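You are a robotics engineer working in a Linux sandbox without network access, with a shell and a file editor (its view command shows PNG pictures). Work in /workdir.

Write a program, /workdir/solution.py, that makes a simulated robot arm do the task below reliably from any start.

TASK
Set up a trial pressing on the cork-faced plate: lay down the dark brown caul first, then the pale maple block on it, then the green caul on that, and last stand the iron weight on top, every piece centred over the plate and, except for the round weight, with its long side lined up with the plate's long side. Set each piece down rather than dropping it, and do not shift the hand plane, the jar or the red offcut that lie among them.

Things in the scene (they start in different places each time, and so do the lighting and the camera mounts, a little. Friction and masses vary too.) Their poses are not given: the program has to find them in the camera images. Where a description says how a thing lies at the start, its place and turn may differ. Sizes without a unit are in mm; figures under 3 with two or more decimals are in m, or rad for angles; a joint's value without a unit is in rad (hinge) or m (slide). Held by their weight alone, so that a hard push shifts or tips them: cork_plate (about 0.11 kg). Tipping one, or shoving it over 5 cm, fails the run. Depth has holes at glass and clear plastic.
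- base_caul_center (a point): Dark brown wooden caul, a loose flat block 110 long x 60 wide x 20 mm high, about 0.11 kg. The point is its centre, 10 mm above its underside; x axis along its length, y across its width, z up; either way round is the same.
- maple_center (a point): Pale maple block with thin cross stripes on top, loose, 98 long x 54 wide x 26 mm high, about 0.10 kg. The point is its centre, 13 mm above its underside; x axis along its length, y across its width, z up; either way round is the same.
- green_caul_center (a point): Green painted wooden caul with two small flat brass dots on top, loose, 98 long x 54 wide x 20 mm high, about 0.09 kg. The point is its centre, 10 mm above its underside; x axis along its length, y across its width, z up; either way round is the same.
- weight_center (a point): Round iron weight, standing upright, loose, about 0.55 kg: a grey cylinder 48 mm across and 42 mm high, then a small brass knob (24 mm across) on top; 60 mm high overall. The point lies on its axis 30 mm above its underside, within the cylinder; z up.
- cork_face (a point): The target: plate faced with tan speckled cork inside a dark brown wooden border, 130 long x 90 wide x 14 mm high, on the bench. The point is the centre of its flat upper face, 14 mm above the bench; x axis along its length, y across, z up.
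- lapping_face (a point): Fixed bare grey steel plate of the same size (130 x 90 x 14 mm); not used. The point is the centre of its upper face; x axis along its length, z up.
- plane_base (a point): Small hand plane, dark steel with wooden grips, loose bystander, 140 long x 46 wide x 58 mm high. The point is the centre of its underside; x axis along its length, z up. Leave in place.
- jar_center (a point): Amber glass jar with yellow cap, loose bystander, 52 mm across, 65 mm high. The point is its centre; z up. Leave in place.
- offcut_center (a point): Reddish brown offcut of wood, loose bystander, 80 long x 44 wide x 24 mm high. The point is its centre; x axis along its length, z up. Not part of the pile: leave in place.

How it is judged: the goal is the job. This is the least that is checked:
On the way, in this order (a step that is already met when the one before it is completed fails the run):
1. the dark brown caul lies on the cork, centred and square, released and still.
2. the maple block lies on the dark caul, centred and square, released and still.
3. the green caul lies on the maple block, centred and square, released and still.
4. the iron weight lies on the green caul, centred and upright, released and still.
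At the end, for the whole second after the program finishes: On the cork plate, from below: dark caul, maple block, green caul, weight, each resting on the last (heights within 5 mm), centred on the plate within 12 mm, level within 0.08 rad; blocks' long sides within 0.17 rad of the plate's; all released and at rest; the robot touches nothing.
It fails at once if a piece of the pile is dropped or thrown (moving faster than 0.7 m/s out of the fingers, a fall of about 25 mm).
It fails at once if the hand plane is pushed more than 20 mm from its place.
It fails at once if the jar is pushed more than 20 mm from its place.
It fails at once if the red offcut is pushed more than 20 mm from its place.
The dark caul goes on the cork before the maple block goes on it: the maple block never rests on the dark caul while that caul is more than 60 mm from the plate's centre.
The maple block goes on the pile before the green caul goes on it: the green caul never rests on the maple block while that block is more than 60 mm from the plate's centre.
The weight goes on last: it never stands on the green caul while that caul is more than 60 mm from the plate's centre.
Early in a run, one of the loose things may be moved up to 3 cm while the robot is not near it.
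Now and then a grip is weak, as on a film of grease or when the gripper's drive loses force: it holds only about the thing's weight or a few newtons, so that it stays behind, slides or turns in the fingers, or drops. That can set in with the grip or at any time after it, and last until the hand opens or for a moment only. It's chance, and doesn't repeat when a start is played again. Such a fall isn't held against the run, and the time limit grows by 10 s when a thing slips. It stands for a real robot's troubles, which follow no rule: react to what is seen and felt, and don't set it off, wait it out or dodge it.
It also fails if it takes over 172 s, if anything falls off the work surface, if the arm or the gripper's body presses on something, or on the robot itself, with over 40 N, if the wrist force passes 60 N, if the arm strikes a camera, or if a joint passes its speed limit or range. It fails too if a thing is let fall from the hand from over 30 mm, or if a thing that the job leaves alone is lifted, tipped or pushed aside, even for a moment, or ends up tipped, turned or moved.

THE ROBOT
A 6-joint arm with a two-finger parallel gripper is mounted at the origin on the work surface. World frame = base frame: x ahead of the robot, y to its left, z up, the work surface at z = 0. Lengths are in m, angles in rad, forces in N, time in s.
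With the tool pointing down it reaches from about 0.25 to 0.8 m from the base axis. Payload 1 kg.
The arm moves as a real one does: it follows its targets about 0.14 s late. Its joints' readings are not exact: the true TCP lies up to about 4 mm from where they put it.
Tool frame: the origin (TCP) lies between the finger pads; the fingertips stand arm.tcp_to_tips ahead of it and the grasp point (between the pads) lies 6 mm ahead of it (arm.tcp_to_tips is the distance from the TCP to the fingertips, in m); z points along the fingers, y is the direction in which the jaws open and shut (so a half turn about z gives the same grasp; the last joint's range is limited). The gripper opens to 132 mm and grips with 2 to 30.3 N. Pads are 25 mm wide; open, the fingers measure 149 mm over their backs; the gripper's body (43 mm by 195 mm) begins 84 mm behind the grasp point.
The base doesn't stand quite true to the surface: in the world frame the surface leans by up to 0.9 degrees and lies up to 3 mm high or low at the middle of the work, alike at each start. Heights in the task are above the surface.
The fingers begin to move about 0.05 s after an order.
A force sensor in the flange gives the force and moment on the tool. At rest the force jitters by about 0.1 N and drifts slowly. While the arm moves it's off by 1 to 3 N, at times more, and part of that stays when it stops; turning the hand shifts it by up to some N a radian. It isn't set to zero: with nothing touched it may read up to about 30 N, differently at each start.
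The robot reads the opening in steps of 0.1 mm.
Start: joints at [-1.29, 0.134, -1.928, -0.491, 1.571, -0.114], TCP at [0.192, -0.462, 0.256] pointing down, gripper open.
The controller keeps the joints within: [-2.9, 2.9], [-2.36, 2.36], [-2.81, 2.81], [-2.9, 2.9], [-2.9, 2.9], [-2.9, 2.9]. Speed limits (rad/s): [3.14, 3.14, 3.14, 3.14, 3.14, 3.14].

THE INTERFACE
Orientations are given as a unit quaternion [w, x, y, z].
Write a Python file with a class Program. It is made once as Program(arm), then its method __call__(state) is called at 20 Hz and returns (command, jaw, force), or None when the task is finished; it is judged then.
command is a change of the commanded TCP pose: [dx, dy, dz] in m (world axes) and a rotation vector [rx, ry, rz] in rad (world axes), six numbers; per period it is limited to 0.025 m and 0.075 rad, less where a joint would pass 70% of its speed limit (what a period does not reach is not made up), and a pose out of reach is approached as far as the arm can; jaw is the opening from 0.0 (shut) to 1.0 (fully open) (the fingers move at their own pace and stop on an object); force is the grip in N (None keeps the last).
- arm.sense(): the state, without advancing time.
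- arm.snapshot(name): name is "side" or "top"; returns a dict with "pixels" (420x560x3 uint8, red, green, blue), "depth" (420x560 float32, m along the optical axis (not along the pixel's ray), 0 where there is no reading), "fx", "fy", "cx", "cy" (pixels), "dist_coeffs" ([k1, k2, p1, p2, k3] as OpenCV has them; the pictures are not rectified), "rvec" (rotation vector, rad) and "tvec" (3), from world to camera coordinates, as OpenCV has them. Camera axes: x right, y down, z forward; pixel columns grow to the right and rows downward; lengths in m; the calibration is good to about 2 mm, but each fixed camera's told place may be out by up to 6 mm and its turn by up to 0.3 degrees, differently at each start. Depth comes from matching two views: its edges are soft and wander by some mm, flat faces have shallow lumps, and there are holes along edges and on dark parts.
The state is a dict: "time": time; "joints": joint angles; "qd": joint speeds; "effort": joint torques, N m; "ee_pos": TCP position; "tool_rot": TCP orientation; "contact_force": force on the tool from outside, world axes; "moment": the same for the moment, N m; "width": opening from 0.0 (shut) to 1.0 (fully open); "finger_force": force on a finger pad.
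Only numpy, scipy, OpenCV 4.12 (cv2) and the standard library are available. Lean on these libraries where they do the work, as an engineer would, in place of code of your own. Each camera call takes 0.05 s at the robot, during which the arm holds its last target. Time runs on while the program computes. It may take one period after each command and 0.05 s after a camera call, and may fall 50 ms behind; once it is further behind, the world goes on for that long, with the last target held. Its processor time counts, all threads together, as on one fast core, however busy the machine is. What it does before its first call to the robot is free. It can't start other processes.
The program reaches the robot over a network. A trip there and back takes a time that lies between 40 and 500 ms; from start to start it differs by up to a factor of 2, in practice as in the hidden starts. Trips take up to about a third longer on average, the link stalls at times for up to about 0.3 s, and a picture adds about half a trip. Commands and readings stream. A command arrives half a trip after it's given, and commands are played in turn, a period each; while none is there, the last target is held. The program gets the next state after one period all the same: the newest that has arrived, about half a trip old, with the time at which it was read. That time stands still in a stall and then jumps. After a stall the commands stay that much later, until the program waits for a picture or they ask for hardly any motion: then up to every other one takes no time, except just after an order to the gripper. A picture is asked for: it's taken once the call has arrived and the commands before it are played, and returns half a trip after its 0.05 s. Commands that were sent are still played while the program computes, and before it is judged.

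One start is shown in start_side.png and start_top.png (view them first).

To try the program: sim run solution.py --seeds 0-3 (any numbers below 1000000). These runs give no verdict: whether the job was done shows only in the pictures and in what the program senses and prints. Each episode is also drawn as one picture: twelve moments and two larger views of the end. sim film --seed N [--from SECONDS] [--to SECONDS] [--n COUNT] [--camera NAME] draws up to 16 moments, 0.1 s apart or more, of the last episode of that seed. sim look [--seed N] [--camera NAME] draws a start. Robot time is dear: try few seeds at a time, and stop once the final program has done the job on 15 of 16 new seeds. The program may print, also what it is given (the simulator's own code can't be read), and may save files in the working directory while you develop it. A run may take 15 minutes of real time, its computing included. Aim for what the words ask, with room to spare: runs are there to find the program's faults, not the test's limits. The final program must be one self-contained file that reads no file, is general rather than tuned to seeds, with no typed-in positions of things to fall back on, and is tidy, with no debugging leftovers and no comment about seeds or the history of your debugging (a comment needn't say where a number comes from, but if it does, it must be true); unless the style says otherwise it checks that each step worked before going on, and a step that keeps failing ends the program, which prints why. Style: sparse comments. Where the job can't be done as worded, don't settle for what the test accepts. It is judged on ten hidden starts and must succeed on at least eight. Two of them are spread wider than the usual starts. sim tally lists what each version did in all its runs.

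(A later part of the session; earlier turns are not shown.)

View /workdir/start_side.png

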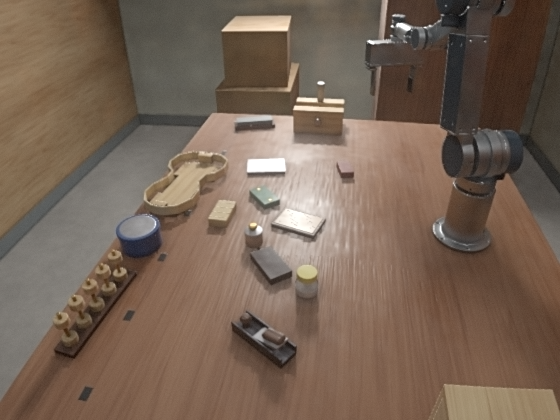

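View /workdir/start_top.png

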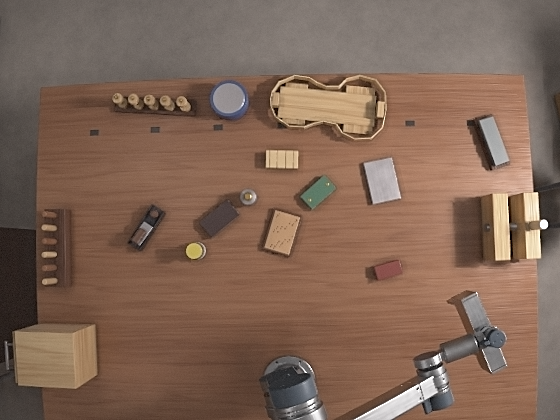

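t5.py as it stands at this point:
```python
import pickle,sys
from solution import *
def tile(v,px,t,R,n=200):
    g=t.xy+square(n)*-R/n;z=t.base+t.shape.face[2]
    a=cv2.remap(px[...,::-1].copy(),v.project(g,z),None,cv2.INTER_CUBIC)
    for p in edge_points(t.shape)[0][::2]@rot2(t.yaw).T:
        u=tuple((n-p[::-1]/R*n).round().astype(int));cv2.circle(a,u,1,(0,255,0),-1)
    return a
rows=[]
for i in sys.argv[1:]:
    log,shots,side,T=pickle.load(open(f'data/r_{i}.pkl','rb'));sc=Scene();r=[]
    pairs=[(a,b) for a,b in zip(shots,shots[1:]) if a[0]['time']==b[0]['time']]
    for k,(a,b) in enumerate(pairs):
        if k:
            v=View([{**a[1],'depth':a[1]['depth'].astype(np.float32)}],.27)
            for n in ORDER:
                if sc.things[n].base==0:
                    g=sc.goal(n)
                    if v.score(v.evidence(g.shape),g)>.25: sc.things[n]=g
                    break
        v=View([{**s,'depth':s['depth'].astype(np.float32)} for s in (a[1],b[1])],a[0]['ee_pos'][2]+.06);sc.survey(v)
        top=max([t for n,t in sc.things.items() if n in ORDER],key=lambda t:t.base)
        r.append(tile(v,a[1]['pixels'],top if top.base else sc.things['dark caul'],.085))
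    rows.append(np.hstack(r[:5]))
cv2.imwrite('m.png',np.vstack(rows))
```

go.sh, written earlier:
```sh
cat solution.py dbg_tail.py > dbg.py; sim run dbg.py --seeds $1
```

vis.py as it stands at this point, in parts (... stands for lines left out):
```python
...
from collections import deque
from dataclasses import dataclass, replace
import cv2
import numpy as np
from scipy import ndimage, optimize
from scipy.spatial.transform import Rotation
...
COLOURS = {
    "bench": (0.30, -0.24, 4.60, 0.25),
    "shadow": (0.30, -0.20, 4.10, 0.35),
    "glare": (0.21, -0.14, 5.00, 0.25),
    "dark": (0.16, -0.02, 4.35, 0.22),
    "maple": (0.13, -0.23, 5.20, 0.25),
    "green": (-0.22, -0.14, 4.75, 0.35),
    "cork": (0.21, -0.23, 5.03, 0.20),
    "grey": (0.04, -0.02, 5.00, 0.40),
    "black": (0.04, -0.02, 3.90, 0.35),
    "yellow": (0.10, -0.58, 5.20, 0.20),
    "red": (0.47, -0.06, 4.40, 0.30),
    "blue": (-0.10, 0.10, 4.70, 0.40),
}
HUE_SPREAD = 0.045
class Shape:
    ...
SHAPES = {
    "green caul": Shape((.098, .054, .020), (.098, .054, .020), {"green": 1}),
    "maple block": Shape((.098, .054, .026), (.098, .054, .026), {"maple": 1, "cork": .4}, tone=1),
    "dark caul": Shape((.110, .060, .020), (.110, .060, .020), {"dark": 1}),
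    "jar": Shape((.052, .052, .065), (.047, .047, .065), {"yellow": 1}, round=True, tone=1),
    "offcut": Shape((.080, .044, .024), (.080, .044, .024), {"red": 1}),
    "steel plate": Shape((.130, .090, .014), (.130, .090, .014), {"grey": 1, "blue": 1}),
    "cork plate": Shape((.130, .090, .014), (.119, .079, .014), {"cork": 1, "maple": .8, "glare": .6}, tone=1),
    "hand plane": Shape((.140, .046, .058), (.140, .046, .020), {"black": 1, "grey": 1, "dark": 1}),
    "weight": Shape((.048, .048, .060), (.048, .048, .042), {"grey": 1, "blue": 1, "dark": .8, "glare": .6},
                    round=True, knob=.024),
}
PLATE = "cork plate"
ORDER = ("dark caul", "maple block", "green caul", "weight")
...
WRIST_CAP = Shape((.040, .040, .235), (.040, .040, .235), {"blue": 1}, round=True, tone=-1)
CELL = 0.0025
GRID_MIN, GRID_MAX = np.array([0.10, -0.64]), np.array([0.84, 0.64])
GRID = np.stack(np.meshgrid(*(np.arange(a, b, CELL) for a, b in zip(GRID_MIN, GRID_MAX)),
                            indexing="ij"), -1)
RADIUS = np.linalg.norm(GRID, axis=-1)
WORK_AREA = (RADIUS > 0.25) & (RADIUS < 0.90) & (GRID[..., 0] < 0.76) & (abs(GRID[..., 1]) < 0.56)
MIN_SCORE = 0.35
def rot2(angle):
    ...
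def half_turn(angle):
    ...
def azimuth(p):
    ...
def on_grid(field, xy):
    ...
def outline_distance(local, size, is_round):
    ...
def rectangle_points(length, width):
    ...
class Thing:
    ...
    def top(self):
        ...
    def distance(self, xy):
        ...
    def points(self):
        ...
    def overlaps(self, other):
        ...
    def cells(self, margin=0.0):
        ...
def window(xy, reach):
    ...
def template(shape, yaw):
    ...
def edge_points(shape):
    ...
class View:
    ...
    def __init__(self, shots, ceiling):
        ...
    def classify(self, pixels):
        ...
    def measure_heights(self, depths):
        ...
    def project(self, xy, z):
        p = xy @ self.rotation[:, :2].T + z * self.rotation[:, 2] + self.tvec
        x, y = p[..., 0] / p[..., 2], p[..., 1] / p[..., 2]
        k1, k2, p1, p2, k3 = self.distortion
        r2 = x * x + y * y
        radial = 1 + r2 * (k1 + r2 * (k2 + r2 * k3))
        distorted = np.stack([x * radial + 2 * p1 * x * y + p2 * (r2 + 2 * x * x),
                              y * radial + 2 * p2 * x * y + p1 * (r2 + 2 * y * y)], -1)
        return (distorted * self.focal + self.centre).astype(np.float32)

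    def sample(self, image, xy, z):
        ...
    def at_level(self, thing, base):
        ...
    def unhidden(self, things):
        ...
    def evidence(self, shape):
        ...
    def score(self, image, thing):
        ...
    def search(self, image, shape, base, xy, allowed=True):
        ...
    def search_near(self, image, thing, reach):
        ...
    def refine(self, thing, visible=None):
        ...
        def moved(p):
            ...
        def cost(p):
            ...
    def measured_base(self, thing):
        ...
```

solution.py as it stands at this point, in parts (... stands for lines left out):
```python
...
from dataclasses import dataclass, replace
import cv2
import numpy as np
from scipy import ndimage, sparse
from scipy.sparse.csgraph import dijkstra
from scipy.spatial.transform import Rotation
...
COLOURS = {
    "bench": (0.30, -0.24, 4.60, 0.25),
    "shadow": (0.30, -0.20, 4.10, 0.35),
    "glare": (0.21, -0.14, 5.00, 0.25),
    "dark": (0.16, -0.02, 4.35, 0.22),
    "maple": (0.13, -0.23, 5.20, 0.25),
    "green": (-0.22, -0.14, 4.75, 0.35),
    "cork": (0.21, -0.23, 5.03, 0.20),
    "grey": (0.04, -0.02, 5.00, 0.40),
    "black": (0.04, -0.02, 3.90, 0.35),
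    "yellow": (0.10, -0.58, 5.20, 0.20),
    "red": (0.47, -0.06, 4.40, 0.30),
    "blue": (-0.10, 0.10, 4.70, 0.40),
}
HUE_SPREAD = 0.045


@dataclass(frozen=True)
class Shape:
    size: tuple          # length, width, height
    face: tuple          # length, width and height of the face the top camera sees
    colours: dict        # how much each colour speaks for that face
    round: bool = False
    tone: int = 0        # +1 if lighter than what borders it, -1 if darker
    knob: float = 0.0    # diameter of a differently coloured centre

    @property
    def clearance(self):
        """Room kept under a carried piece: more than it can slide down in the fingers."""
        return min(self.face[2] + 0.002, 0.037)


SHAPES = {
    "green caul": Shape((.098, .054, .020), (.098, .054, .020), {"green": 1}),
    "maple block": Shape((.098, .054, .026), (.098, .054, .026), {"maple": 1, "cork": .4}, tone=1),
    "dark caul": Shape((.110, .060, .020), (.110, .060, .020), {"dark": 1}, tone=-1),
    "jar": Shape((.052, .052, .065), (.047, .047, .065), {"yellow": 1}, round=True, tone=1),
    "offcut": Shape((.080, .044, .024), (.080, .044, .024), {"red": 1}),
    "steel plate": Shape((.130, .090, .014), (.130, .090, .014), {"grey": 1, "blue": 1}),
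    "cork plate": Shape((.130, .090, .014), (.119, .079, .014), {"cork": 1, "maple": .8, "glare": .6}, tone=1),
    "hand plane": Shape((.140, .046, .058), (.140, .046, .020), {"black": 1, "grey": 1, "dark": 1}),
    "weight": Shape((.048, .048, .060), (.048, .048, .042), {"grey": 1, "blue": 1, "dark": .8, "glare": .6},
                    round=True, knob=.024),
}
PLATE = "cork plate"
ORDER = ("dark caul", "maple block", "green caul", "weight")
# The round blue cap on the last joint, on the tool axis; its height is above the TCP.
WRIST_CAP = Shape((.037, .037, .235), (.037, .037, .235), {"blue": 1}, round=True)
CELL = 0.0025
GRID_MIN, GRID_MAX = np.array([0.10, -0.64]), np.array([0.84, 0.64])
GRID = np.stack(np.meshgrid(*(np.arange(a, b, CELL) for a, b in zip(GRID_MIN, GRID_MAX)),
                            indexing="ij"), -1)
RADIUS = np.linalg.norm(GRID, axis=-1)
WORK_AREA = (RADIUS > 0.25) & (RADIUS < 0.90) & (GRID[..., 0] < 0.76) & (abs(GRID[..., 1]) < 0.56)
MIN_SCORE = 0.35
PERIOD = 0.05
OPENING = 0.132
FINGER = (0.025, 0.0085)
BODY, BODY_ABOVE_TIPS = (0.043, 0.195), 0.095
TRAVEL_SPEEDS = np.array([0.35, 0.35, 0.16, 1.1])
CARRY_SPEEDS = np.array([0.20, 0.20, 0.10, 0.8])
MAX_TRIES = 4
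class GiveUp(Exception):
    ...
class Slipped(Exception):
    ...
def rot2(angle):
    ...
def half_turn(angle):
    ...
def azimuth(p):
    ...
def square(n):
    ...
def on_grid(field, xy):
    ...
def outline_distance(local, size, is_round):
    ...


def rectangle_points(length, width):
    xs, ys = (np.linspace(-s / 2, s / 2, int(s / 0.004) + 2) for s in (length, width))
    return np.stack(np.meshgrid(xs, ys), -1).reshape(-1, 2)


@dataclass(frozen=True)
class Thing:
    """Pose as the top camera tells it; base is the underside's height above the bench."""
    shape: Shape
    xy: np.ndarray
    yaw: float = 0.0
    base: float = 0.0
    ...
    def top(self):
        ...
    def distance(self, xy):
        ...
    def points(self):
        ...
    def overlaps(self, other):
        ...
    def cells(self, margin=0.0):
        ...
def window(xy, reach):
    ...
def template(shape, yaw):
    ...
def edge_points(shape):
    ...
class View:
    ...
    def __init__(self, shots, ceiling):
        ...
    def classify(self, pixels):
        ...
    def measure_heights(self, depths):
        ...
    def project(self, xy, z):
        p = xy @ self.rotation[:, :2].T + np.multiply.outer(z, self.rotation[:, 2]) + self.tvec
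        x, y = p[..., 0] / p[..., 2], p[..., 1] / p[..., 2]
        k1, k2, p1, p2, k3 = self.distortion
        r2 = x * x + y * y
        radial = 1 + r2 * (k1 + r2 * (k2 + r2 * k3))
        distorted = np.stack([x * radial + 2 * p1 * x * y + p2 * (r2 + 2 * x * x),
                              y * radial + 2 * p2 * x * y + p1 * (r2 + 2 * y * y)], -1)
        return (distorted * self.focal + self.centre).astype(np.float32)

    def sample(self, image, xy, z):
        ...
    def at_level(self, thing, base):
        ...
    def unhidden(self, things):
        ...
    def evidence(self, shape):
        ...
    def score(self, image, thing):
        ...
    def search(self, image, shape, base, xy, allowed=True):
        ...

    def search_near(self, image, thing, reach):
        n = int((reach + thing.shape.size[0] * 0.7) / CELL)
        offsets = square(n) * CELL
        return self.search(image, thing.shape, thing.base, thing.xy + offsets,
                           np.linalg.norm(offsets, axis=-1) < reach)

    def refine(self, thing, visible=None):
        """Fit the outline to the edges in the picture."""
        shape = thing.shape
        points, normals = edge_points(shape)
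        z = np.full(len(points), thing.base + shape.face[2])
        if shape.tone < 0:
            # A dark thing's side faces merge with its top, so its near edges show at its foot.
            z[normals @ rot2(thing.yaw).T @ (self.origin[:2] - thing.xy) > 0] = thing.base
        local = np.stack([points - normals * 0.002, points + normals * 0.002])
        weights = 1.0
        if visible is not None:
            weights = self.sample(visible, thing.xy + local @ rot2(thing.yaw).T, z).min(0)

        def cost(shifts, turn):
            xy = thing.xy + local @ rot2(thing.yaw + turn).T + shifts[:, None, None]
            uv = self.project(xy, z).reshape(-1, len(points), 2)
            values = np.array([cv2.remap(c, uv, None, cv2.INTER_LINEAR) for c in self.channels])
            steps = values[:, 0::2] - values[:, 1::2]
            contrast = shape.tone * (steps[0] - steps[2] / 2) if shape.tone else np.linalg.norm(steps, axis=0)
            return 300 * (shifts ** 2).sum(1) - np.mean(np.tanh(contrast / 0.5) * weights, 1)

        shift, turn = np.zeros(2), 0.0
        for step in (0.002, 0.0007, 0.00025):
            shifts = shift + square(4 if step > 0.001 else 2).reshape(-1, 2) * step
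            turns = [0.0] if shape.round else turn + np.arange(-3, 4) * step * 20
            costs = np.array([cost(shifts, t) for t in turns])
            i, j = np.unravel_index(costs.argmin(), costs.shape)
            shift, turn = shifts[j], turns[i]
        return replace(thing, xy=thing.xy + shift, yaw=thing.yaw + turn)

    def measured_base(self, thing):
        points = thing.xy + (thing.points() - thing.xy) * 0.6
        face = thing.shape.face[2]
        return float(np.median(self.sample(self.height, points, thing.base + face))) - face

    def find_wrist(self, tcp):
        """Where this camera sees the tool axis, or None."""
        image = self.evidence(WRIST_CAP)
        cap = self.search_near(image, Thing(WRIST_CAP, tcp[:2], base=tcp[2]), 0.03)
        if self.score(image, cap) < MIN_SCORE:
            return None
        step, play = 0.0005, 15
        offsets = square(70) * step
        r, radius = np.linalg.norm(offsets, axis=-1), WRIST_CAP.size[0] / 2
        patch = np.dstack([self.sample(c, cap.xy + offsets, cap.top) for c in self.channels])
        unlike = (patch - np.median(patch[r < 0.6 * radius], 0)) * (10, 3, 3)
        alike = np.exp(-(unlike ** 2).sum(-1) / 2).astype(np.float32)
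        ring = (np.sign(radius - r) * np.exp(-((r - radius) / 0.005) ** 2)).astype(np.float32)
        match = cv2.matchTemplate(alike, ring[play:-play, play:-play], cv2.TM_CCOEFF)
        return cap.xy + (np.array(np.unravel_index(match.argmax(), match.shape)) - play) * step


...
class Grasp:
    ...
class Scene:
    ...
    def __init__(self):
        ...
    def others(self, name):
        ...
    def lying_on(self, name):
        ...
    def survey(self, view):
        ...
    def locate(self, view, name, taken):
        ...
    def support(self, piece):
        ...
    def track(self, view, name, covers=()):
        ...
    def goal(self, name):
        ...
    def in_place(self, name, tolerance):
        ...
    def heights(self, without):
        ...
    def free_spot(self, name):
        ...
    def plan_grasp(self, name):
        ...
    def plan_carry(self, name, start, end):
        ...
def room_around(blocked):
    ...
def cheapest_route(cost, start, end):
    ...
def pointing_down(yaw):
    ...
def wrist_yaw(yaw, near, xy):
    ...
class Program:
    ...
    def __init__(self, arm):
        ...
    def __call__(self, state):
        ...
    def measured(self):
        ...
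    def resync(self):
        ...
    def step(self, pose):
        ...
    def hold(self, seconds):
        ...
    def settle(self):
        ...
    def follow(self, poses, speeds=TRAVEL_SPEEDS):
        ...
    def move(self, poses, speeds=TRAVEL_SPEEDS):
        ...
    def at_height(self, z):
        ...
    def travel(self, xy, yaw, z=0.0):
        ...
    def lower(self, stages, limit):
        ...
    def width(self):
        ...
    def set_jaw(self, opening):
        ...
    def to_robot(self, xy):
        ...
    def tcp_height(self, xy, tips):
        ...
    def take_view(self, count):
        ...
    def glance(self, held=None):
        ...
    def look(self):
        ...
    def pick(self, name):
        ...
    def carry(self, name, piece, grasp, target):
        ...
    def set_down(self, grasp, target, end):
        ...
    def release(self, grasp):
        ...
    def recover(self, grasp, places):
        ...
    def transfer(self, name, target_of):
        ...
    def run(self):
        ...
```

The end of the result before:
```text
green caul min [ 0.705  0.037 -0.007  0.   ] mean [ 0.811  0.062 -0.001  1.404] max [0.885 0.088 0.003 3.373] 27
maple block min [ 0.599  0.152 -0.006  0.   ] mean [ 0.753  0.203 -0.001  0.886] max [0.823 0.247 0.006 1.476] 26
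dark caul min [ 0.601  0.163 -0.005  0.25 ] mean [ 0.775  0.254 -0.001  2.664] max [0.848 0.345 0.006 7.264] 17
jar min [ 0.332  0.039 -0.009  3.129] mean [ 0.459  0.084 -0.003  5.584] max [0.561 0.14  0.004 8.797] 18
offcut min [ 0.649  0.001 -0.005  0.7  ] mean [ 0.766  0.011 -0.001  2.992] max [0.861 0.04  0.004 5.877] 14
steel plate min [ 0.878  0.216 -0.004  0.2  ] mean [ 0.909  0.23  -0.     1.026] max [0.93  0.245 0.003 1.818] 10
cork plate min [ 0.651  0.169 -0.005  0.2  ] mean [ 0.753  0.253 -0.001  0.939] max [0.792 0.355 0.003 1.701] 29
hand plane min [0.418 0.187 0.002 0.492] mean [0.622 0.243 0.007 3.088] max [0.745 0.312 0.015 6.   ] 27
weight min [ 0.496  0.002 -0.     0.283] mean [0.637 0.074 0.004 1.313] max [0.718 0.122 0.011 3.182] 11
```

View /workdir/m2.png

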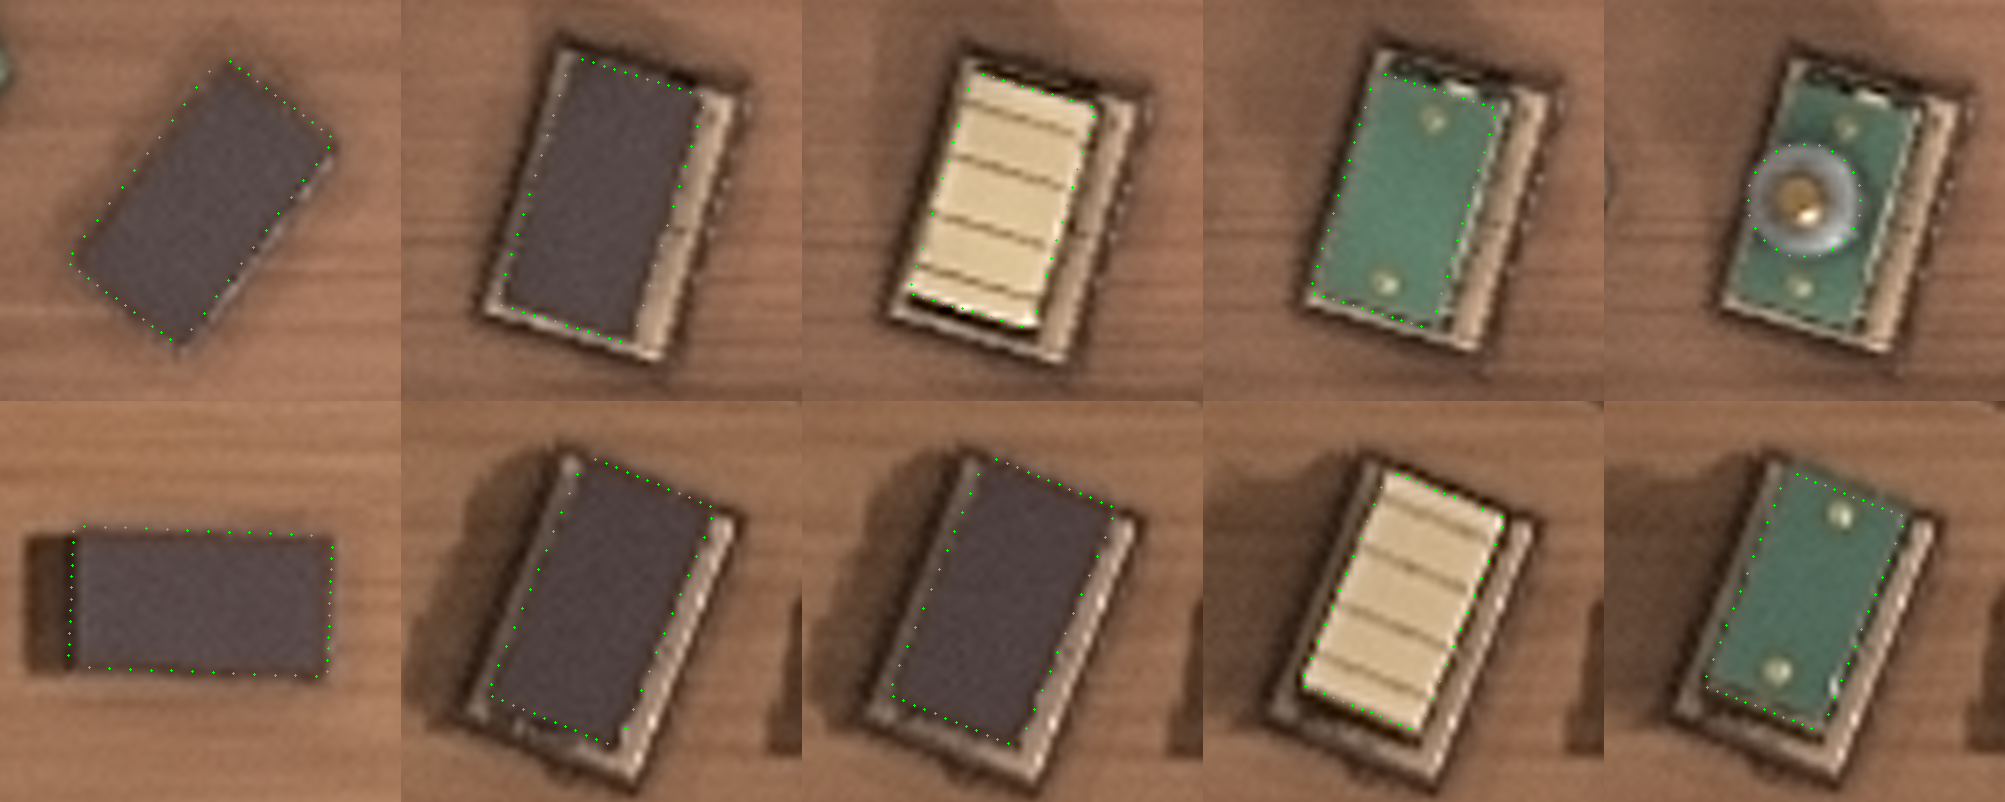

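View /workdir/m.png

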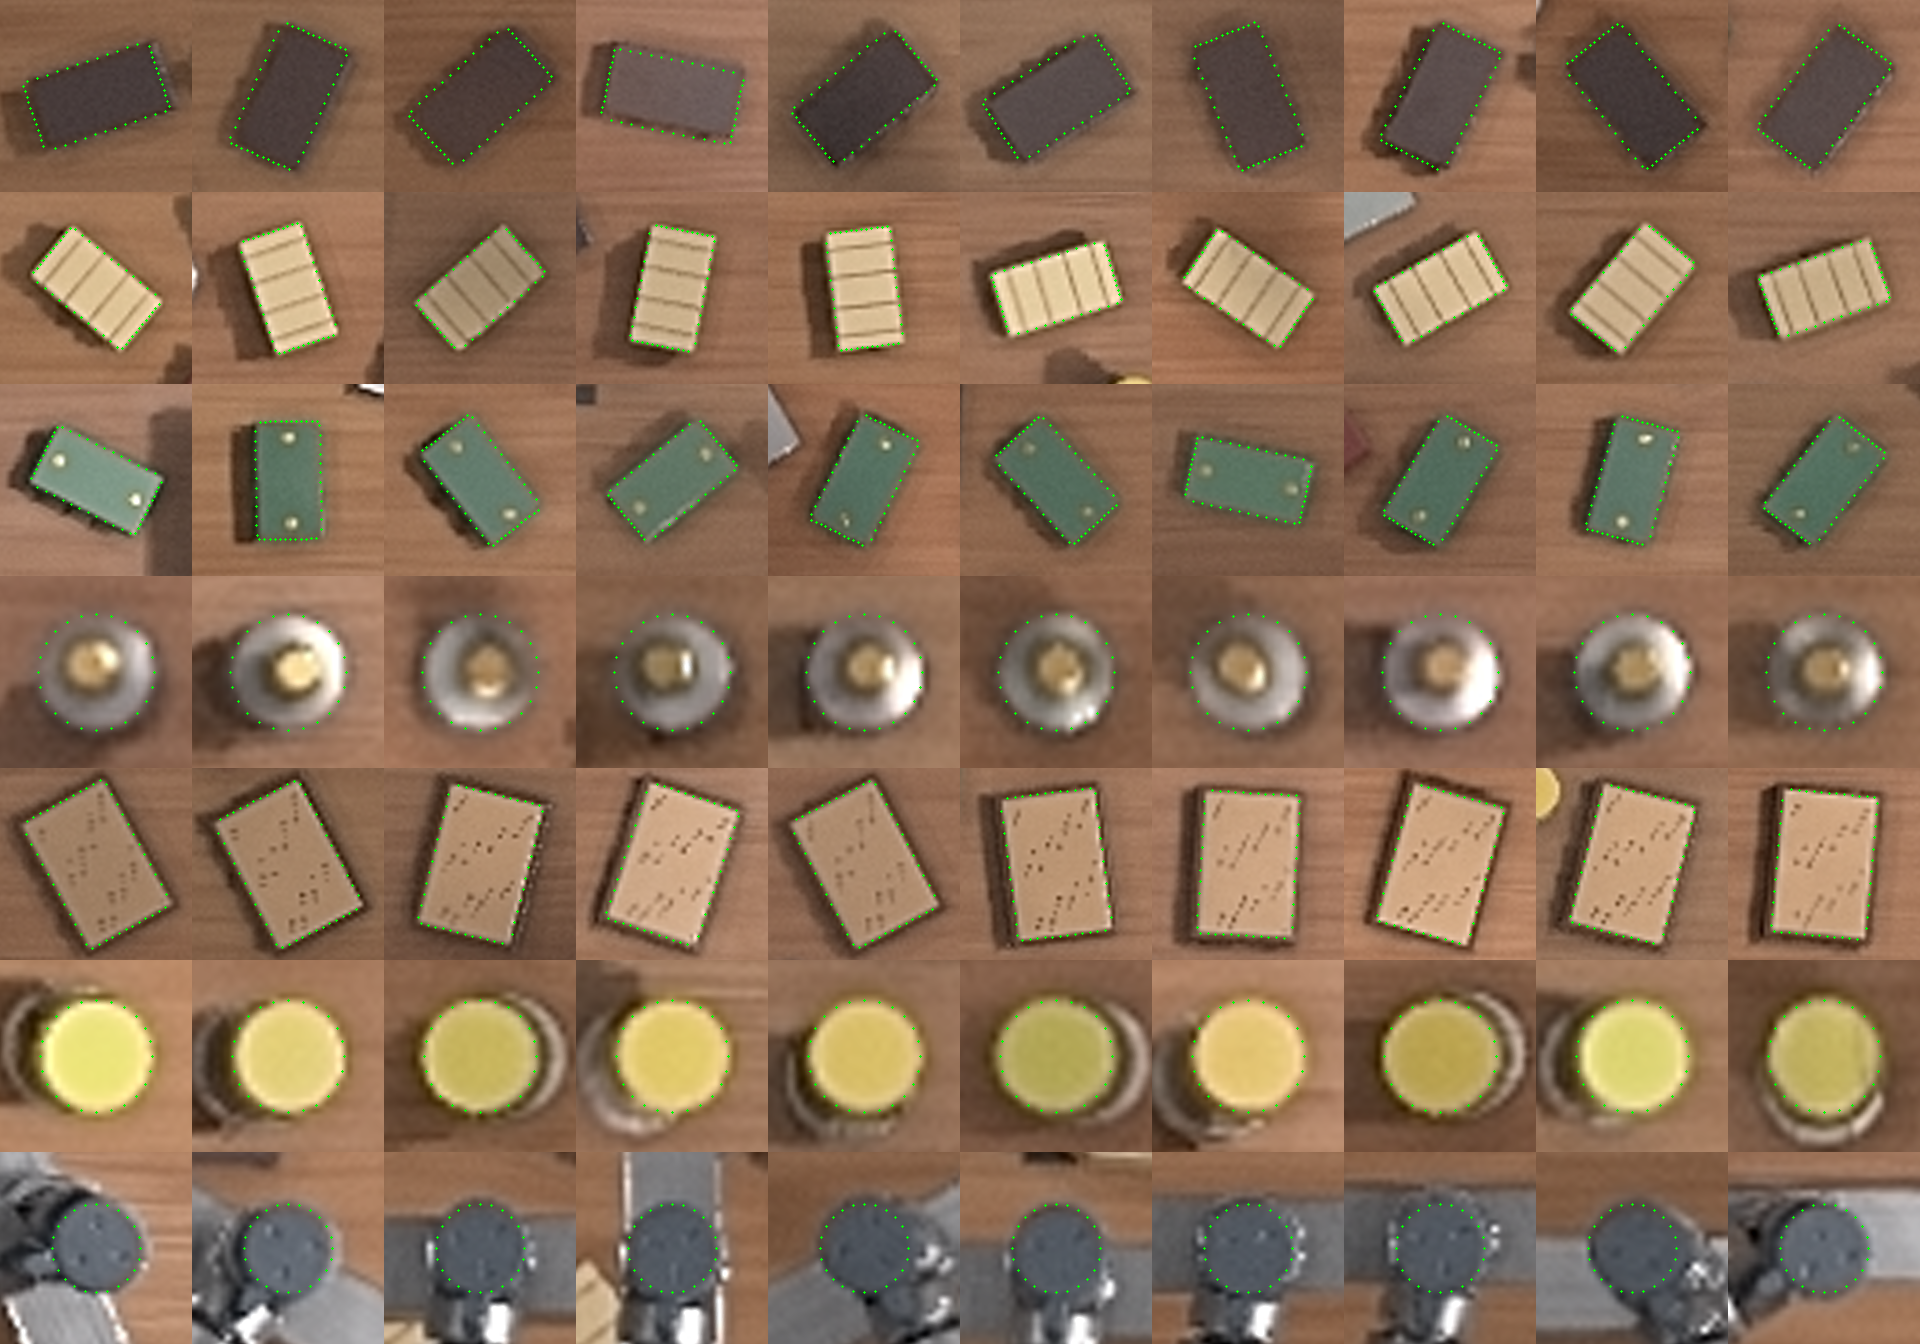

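```bash
cd /workdir; python3 - <<'E'
s=open('solution.py').read()
a=s.index('    def refine');b=s.index('    def measured_base')
s=s[:a]+'''    def edge_images(self, thing):
        """Images in which the thing's face stands out from whatever borders it."""
        if thing.shape.finish == "pale":
            return self.channels[:1]
        if thing.shape.finish == "mixed":
            return self.channels
        middle, z = thing.xy + (thing.points() - thing.xy) * 0.6, thing.base + thing.shape.face[2]
        unlike = sum((w * (c - np.median(self.sample(c, middle, z)))) ** 2
                     for c, w in zip(self.channels, (8, 3, 3)))
        return [0.5 * np.exp(-unlike / 2)]

    def refine(self, thing, visible=None):
        """Fit the outline to the edges in the picture."""
        images = self.edge_images(thing)
        points, normals = edge_points(thing.shape)
        local = np.stack([points - normals * 0.002, points + normals * 0.002])
        z = thing.base + thing.shape.face[2]
        weights = 1.0
        if visible is not None:
            weights = self.sample(visible, thing.xy + local @ rot2(thing.yaw).T, z).min(0)

        def cost(shifts, turn):
            xy = thing.xy + local @ rot2(thing.yaw + turn).T + shifts[:, None, None]
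            uv = self.project(xy, z).reshape(-1, len(points), 2)
            values = np.array([cv2.remap(image, uv, None, cv2.INTER_LINEAR) for image in images])
            steps = values[:, 0::2] - values[:, 1::2]
            contrast = steps[0] if len(steps) == 1 else np.linalg.norm(steps, axis=0)
            return 300 * (shifts ** 2).sum(1) - np.mean(np.tanh(contrast / 0.5) * weights, 1)

        shift, turn = np.zeros(2), 0.0
        for step, count in ((0.002, 4), (0.0007, 2), (0.00025, 2)):
            shifts = shift + square(count).reshape(-1, 2) * step
            turns = [0.0] if thing.shape.round else turn + np.arange(-3, 4) * step * 20
            costs = np.array([cost(shifts, t) for t in turns])
            i, j = np.unravel_index(costs.argmin(), costs.shape)
            shift, turn = shifts[j], turns[i]
        return replace(thing, xy=thing.xy + shift, yaw=thing.yaw + turn)

'''+s[b:]
s=s.replace("np.multiply.outer(z, self.rotation[:, 2])","z * self.rotation[:, 2]")
s=s.replace("tone: int = 0        # +1 if lighter than what borders it, -1 if darker",'finish: str = "plain"    # "plain": one even colour, "pale": lighter than its border, or "mixed"')
s=s.replace(", tone=-1","").replace("tone=1",'finish="pale"').replace('"dark": 1}),\n    "weight"','"dark": 1}, finish="mixed"),\n    "weight"').replace("round=True, knob",'round=True, finish="mixed", knob').replace('{"grey": 1, "blue": 1}),','{"grey": 1, "blue": 1}, finish="mixed"),')
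s=s.replace("    def find_wrist(self, tcp):",'''    def find_wrist2(self, tcp):
        image = self.evidence(WRIST_CAP)
        cap = self.search_near(image, Thing(WRIST_CAP, tcp[:2], base=tcp[2]), 0.03)
        return self.refine(cap).xy if self.score(image, cap) > MIN_SCORE else None

    def find_wrist(self, tcp):''')
open('solution.py','w').write(s)
E
python3 t5.py 871948601 869949641; cp m.png m2.png; python3 t1.py | head -9
cat > t6.py <<'E'
import pickle,glob
from solution import *
np.set_printoptions(precision=1,suppress=True,linewidth=200)
for f in glob.glob('data/r_*'):
    log,shots,side,T=pickle.load(open(f,'rb'));O=[];P=[]
    for st,s in shots:
        v=View([{**s,'depth':s['depth'].astype(np.float32)}],.3);p=st['ee_pos'];O.append(np.r_[v.find_wrist(p)-p[:2],v.find_wrist2(p)-p[:2]]*1e3);P.append([p[0]-.5,p[1],1])
    O=np.array(O);P=np.array(P);c=np.linalg.lstsq(P,O,rcond=None)[0]
    print(O.mean(0),O.std(0),(O-P@c).std(0),c[0],c[1])
E
python3 t6.py
```

View /workdir/m2.png

View /workdir/m.png

```text
green caul min [ 0.692  0.036 -0.007  0.25 ] mean [ 0.797  0.066 -0.001  2.176] max [0.876 0.104 0.003 5.836] 27
maple block min [ 0.599  0.152 -0.006  0.   ] mean [ 0.753  0.203 -0.001  0.882] max [0.823 0.247 0.006 1.476] 26
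dark caul min [ 0.583  0.155 -0.005  0.832] mean [ 0.776  0.253 -0.001  2.961] max [0.851 0.345 0.007 5.118] 17
jar min [ 0.332  0.039 -0.009  3.373] mean [ 0.457  0.084 -0.003  5.635] max [0.561 0.14  0.004 8.352] 18
offcut min [ 0.643  0.001 -0.005  0.25 ] mean [ 0.77   0.011 -0.001  3.031] max [0.867 0.04  0.004 6.634] 21
steel plate min [ 0.878  0.216 -0.004  0.2  ] mean [ 0.909  0.23  -0.     1.026] max [0.93  0.245 0.003 1.818] 10
cork plate min [ 0.647  0.169 -0.005  0.2  ] mean [ 0.754  0.254 -0.001  0.934] max [0.792 0.355 0.003 1.701] 29
hand plane min [0.418 0.187 0.002 0.492] mean [0.622 0.243 0.007 3.088] max [0.745 0.312 0.015 6.   ] 27
weight min [ 0.496  0.002 -0.     0.283] mean [0.637 0.07  0.004 1.313] max [0.718 0.117 0.011 3.182] 11
[ 6.6 -1.4  6.3 -1.1] [0.8 0.9 0.7 0.8] [0.3 0.6 0.4 0.6] [ 0.7 -3.6  0.6 -2.7] [3.8 2.3 3.1 1.3]
[-3.9  8.3 -3.9  7.5] [1.6 1.6 1.6 1.6] [0.4 1.  0.5 0.9] [-8.1 -7.2 -9.  -1.2] [ 5.7 -2.   5.  -5.5]
```

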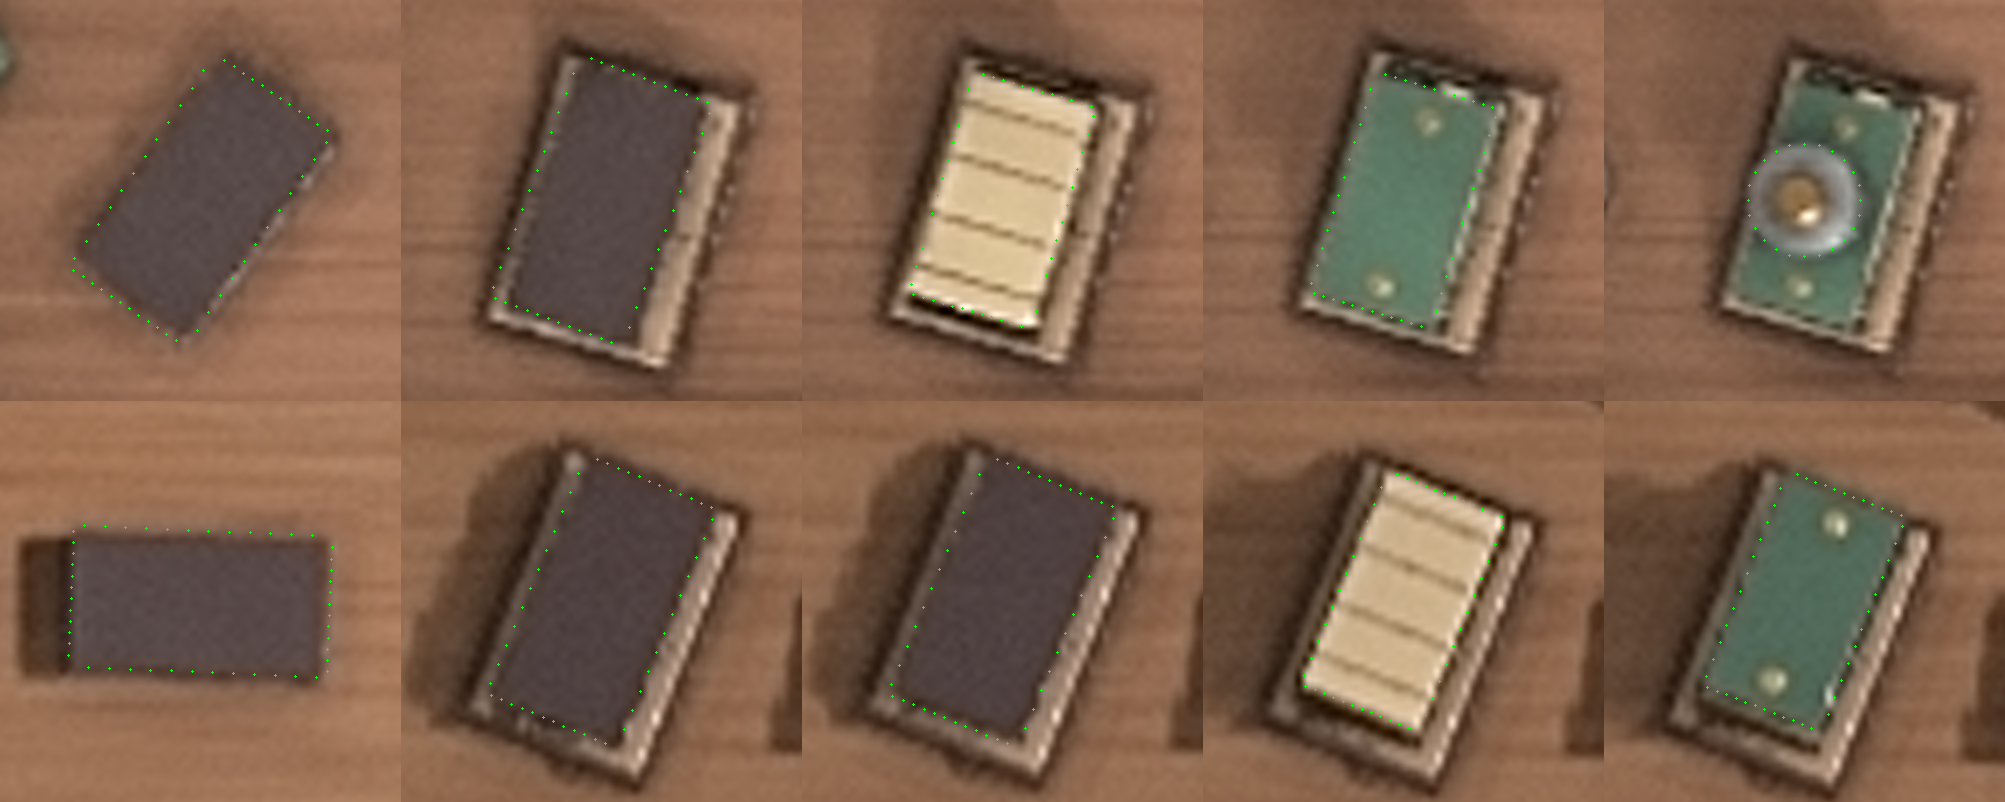

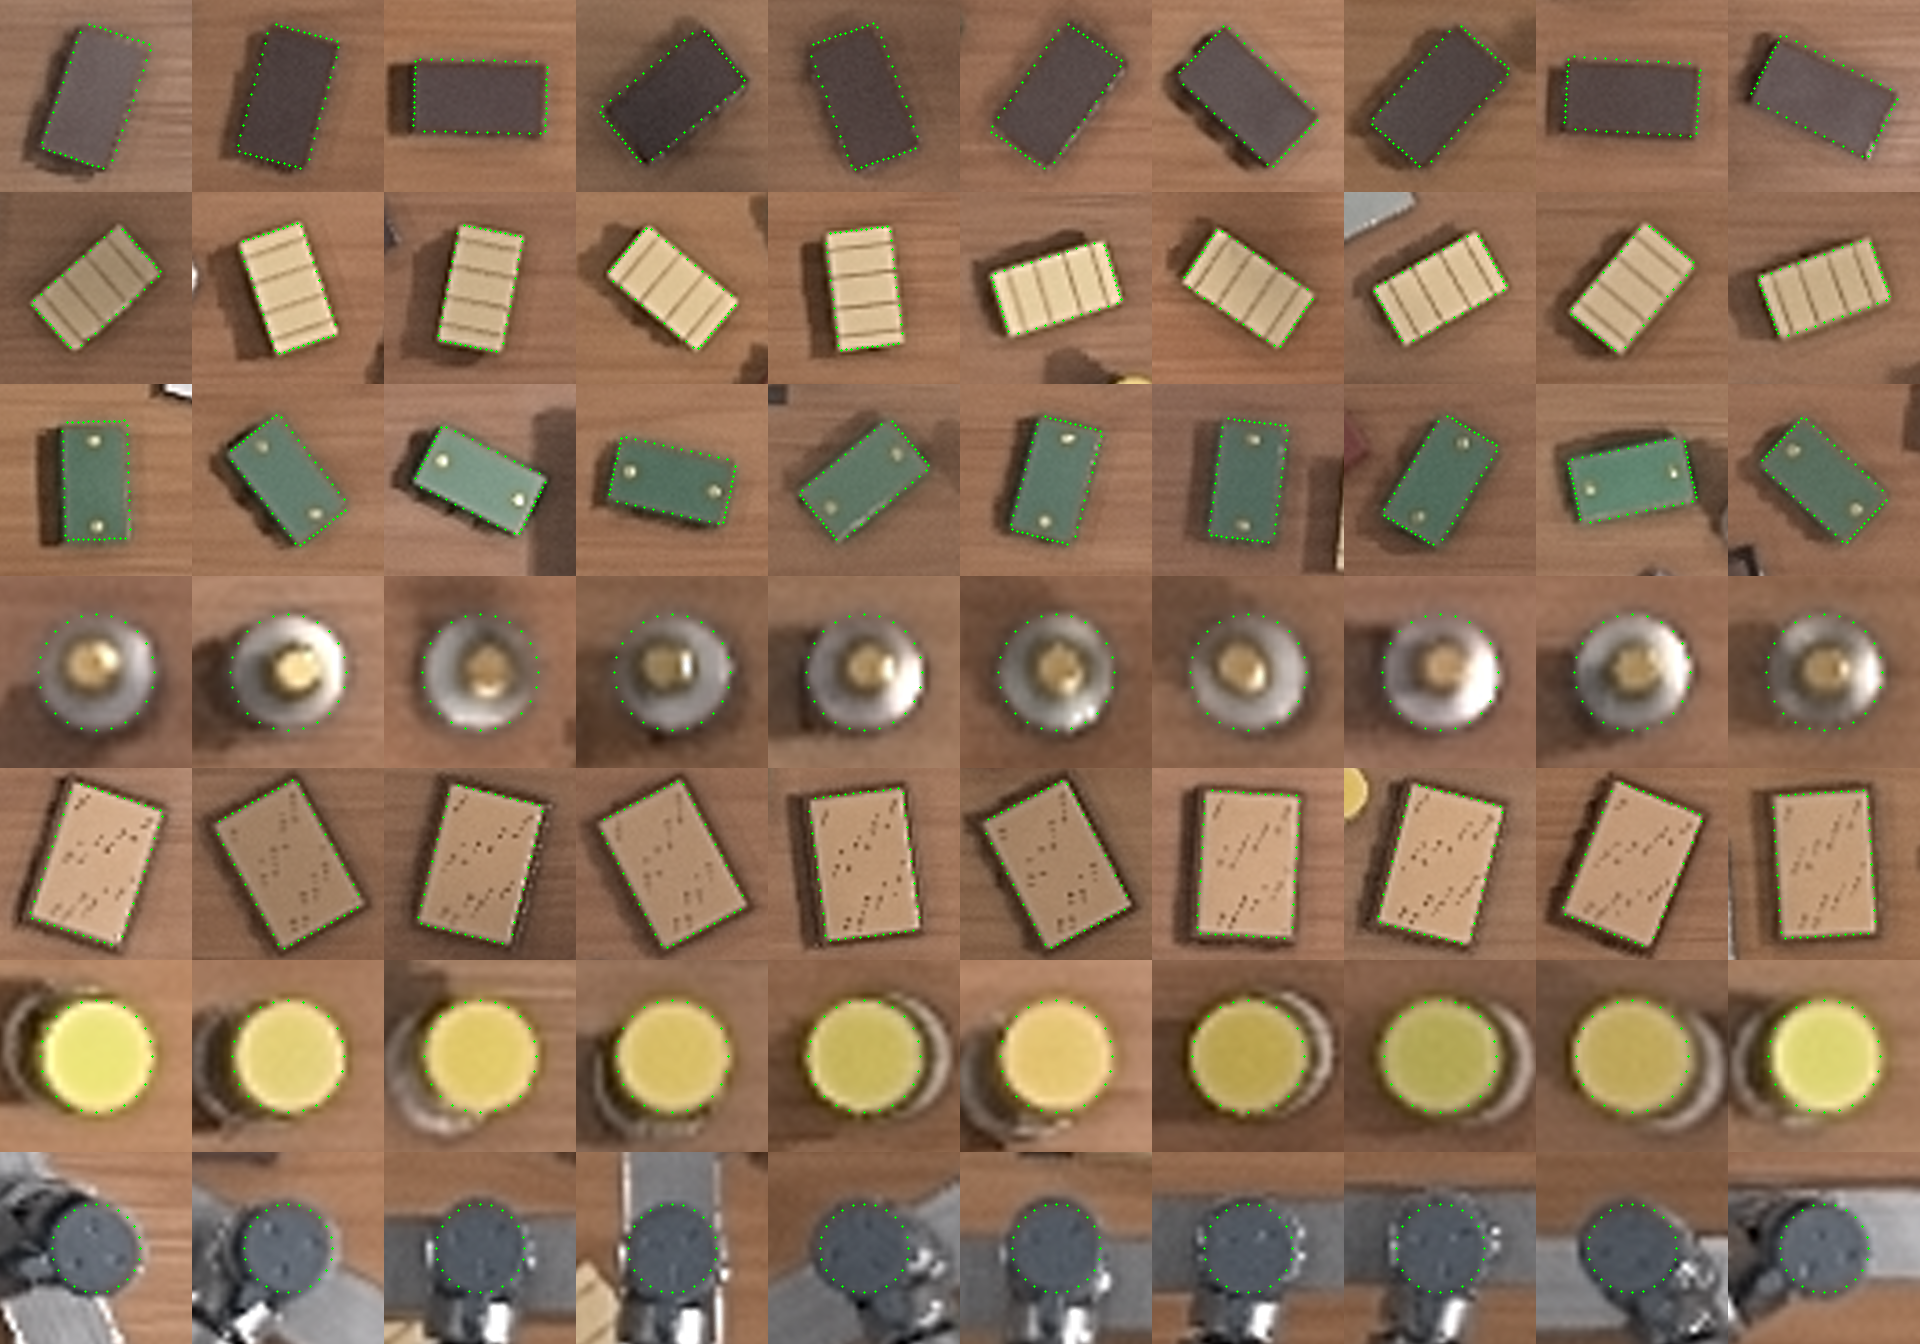

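```bash
cd /workdir; python3 - <<'E'
s=open('solution.py').read()
a=s.index('    def find_wrist(self');b=s.index('@dataclass(frozen=True)\nclass Grasp')
s=s[:a].rstrip()+'\n\n\n'+s[b:]
s=s.replace("def find_wrist2(self, tcp):\n",'def find_wrist(self, tcp):\n        """Where this camera sees the tool axis, or None."""\n')
open('solution.py','w').write(s)
E
cat > t7.py <<'E'
import pickle,glob
from solution import *
np.set_printoptions(precision=1,suppress=True,linewidth=200)
R={}
for f in sorted(glob.glob('data/p_*')):
    sh=[s for n,s in pickle.load(open(f,'rb'))['shots'] if n=='top'][:2];v=View(sh,.3)
    for n in ('dark caul','green caul'):
        s=SHAPES[n];t=v.refine(v.search(v.evidence(s),s,0,GRID,WORK_AREA));im=v.edge_images(t)[0]*2
        p,nm=edge_points(s);d=np.arange(-8,8.01,.25)*1e-3
        pr=v.sample(im,t.xy+(p+nm*d[:,None,None])@rot2(t.yaw).T,.02).reshape(len(d),4,-1).mean(2)
        e=d[np.argmax(pr<.5,0)]*1e3;R.setdefault(n,[]).append([e[0]+e[1],e[2]+e[3],(e[0]-e[1])/2,(e[2]-e[3])/2])
for n in R: print(n,np.mean(R[n],0),np.std(R[n],0))
E
python3 t7.py
sed -i 's/(.098, .054, .020), (.098, .054, .020)/(.098, .054, .020), (.094, .050, .020)/; s/(.110, .060, .020), (.110, .060, .020)/(.110, .060, .020), (.106, .056, .020)/' solution.py; python3 t7.py; sh go.sh 3-6
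```

```text
dark caul [-2.8 -1.6  0.8  0.3] [2.6 2.3 1.5 1.2]
green caul [-7.  -4.1  0.4  0.2] [2.2 1.1 1.2 0.9]
dark caul [0.8 2.4 0.1 0.3] [2.4 2.3 1.4 1. ]
green caul [-2.3  0.1  0.  -0.1] [1.7 1.  0.4 0.3]
seed 3: ran (93.12 s, 4.33 s of it while the program computed)
  peaks (forces smoothed over 0.04 s; joint_speed as a share of its limit): {'wrist_N': 18.87, 'joint_speed': 0.35}
  printed:
    id 205169580
       1.8 look missing set()
      23.2    11.7 | dark  w60.2 gap10 tips5 sh0 t12.8 | 7.0
      26.4 look dark  [-3.  -0.3] -0.010 b14
      45.2    12.1 | maple w54.1 gap10 tips5 sh0 t36.0 | 8.9
      48.1 look dark  [-3.  -0.3] -0.010 b14 maple [-2.4 -0.9] 0.001 b34
      65.3    None | green w54.1 gap10 tips5 sh0 t55.2 | 8.6
      68.2 look dark  [-3.  -0.3] -0.010 b14 maple [-2.4 -0.9] 0.001 b34 green [-1.5 -0.2] -0.009 b60
      88.5    13.4 | weigh w47.4 gap10 tips10 sh0 t78.3 | 8.9
      91.4 look dark  [-3.  -0.3] -0.010 b14 maple [-2.4 -0.9] 0.001 b34 green [-1.5 -0.2] -0.009 b60 weigh [-1.6 -0.9] 0.000 b80
    The pile is complete.
      91.4 sightings [ 0.3 -6.4] [0.9 0.9] 17
seed 4: ran (110.48 s, 5.01 s of it while the program computed)
  peaks (forces smoothed over 0.04 s; joint_speed as a share of its limit): {'wrist_N': 13.47, 'joint_speed': 0.36}
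  printed:
    id 170289112
       1.6 look missing set()
      23.3    11.5 | dark  w60.0 gap10 tips5 sh0 t13.2 | 7.4
      26.3 look dark  [-0.7  0.6] -0.014 b14
      44.9    None | maple w54.1 gap10 tips5 sh0 t33.8 | 4.6
      47.8 look dark  [-0.7  0.6] -0.014 b14 maple [-1.1 -3.1] -0.030 b34
      61.8    None | green w54.0 gap10 tips5 sh0 t54.0 | 9.5
      64.4 look dark  [-0.7  0.6] -0.014 b14 maple [-1.1 -3.1] -0.030 b34 green [0.1 0.5] 0.000 b60
    The weight slipped.
      73.3 SLIP at [ 586.4 -100.8   56.7] 0.0406866464339909
      86.0    None | weigh w47.4 gap10 tips10 sh0 t72.0 | 34.2
      89.0 look dark  [-0.7  0.6] -0.014 b14 maple [-1.1 -3.1] -0.030 b34 green [-0.2  0.6] -0.010 b60
     106.3    None | weigh w47.2 gap10 tips10 sh0 t96.6 | 9.0
     108.9 look dark  [-0.7  0.6] -0.014 b14 maple [-1.1 -3.1] -0.030 b34 green [-0.2  0.6] -0.010 b60 weigh [1.5 2.3] -0.000 b80
    The pile is complete.
     108.9 sightings [-5.  -1.7] [0.9 1.8] 20
seed 5: ran (136.59 s, 5.86 s of it while the program computed)
  peaks (forces smoothed over 0.04 s; joint_speed as a share of its limit): {'wrist_N': 16.7, 'joint_speed': 0.37}
  printed:
    id 209728710
       1.7 look missing set()
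       4.7 MOVED [('maple block', array([ 18.4, -14. ]))]
      22.7    11.4 | dark  w60.5 gap10 tips5 sh0 t12.1 | 7.8
      26.3 look dark  [ 2.3 -4.8] 0.014 b14
      45.3    13.0 | maple w54.1 gap8 tips5 sh0 t35.6 | 9.1
      49.5 look dark  [ 2.3 -4.8] 0.014 b14 maple [0. 0.] -0.012 b34
    The green caul slipped.
      58.9 SLIP at [ 606.3 -323.9   37.9] 0.035178300455235206
      59.5    None | green w54.1 gap10 tips5 sh0 t57.7
      63.3 look dark  [ 2.3 -4.8] 0.014 b14 maple [-0.3 -0.4] -0.017 b34
      82.3    None | green w54.0 gap10 tips5 sh0 t70.4 | 8.9
      85.8 look dark  [ 2.3 -4.8] 0.014 b14 maple [-0.3 -0.4] -0.017 b34 green [-4.6 -2.5] 0.010 b60
    The weight slipped.
      95.1 SLIP at [554.4  90.8  62. ] 0.022659332321699546
     111.0    None | weigh w47.1 gap10 tips10 sh0 t93.7 | None
     114.3 look dark  [ 2.3 -4.8] 0.014 b14 maple [-0.3 -0.4] -0.017 b34 green [-4.1 -2.4] 0.009 b60
     131.9    None | weigh w47.2 gap10 tips10 sh0 t121.9 | 9.2
     134.9 look dark  [ 2.3 -4.8] 0.014 b14 maple [-0.3 -0.4] -0.017 b34 green [-4.1 -2.4] 0.009 b60 weigh [-0.8 -1. ] 0.000 b80
    The pile is complete.
     134.9 sightings [-0.9 -1.8] [2.7 1.4] 23
seed 6: ran (90.41 s, 4.22 s of it while the program computed)
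  peaks (forces smoothed over 0.04 s; joint_speed as a share of its limit): {'wrist_N': 19.3, 'joint_speed': 0.37}
  printed:
    id 177205362
       1.5 look missing set()
      20.8    10.3 | dark  w60.1 gap10 tips5 sh0 t12.7 | 8.9
      24.2 look dark  [ 2.  -0.4] -0.009 b14
      39.5    None | maple w54.1 gap10 tips5 sh0 t31.0 | 7.7
      42.8 look dark  [ 2.  -0.4] -0.009 b14 maple [-0.6 -1.2] -0.011 b34
      60.9    13.0 | green w54.0 gap10 tips5 sh0 t52.0 | 8.6
      63.9 look dark  [ 2.  -0.4] -0.009 b14 maple [-0.6 -1.2] -0.011 b34 green [1.2 1.3] 0.000 b60
      85.7    12.9 | weigh w47.3 gap10 tips10 sh0 t74.1 | 8.5
      88.8 look dark  [ 2.  -0.4] -0.009 b14 maple [-0.6 -1.2] -0.011 b34 green [1.2 1.3] 0.000 b60 weigh [ 1.9 -1.4] 0.000 b80
    The pile is complete.
      88.8 sightings [-1.6 -5. ] [0.8 0.8] 7
seed 3 drawn, picture: /workdir/pics/film_38_3.png
seed 4 drawn, picture: /workdir/pics/film_38_4.png
seed 5 drawn, picture: /workdir/pics/film_38_5.png
seed 6 drawn, picture: /workdir/pics/film_38_6.png
4 run
```

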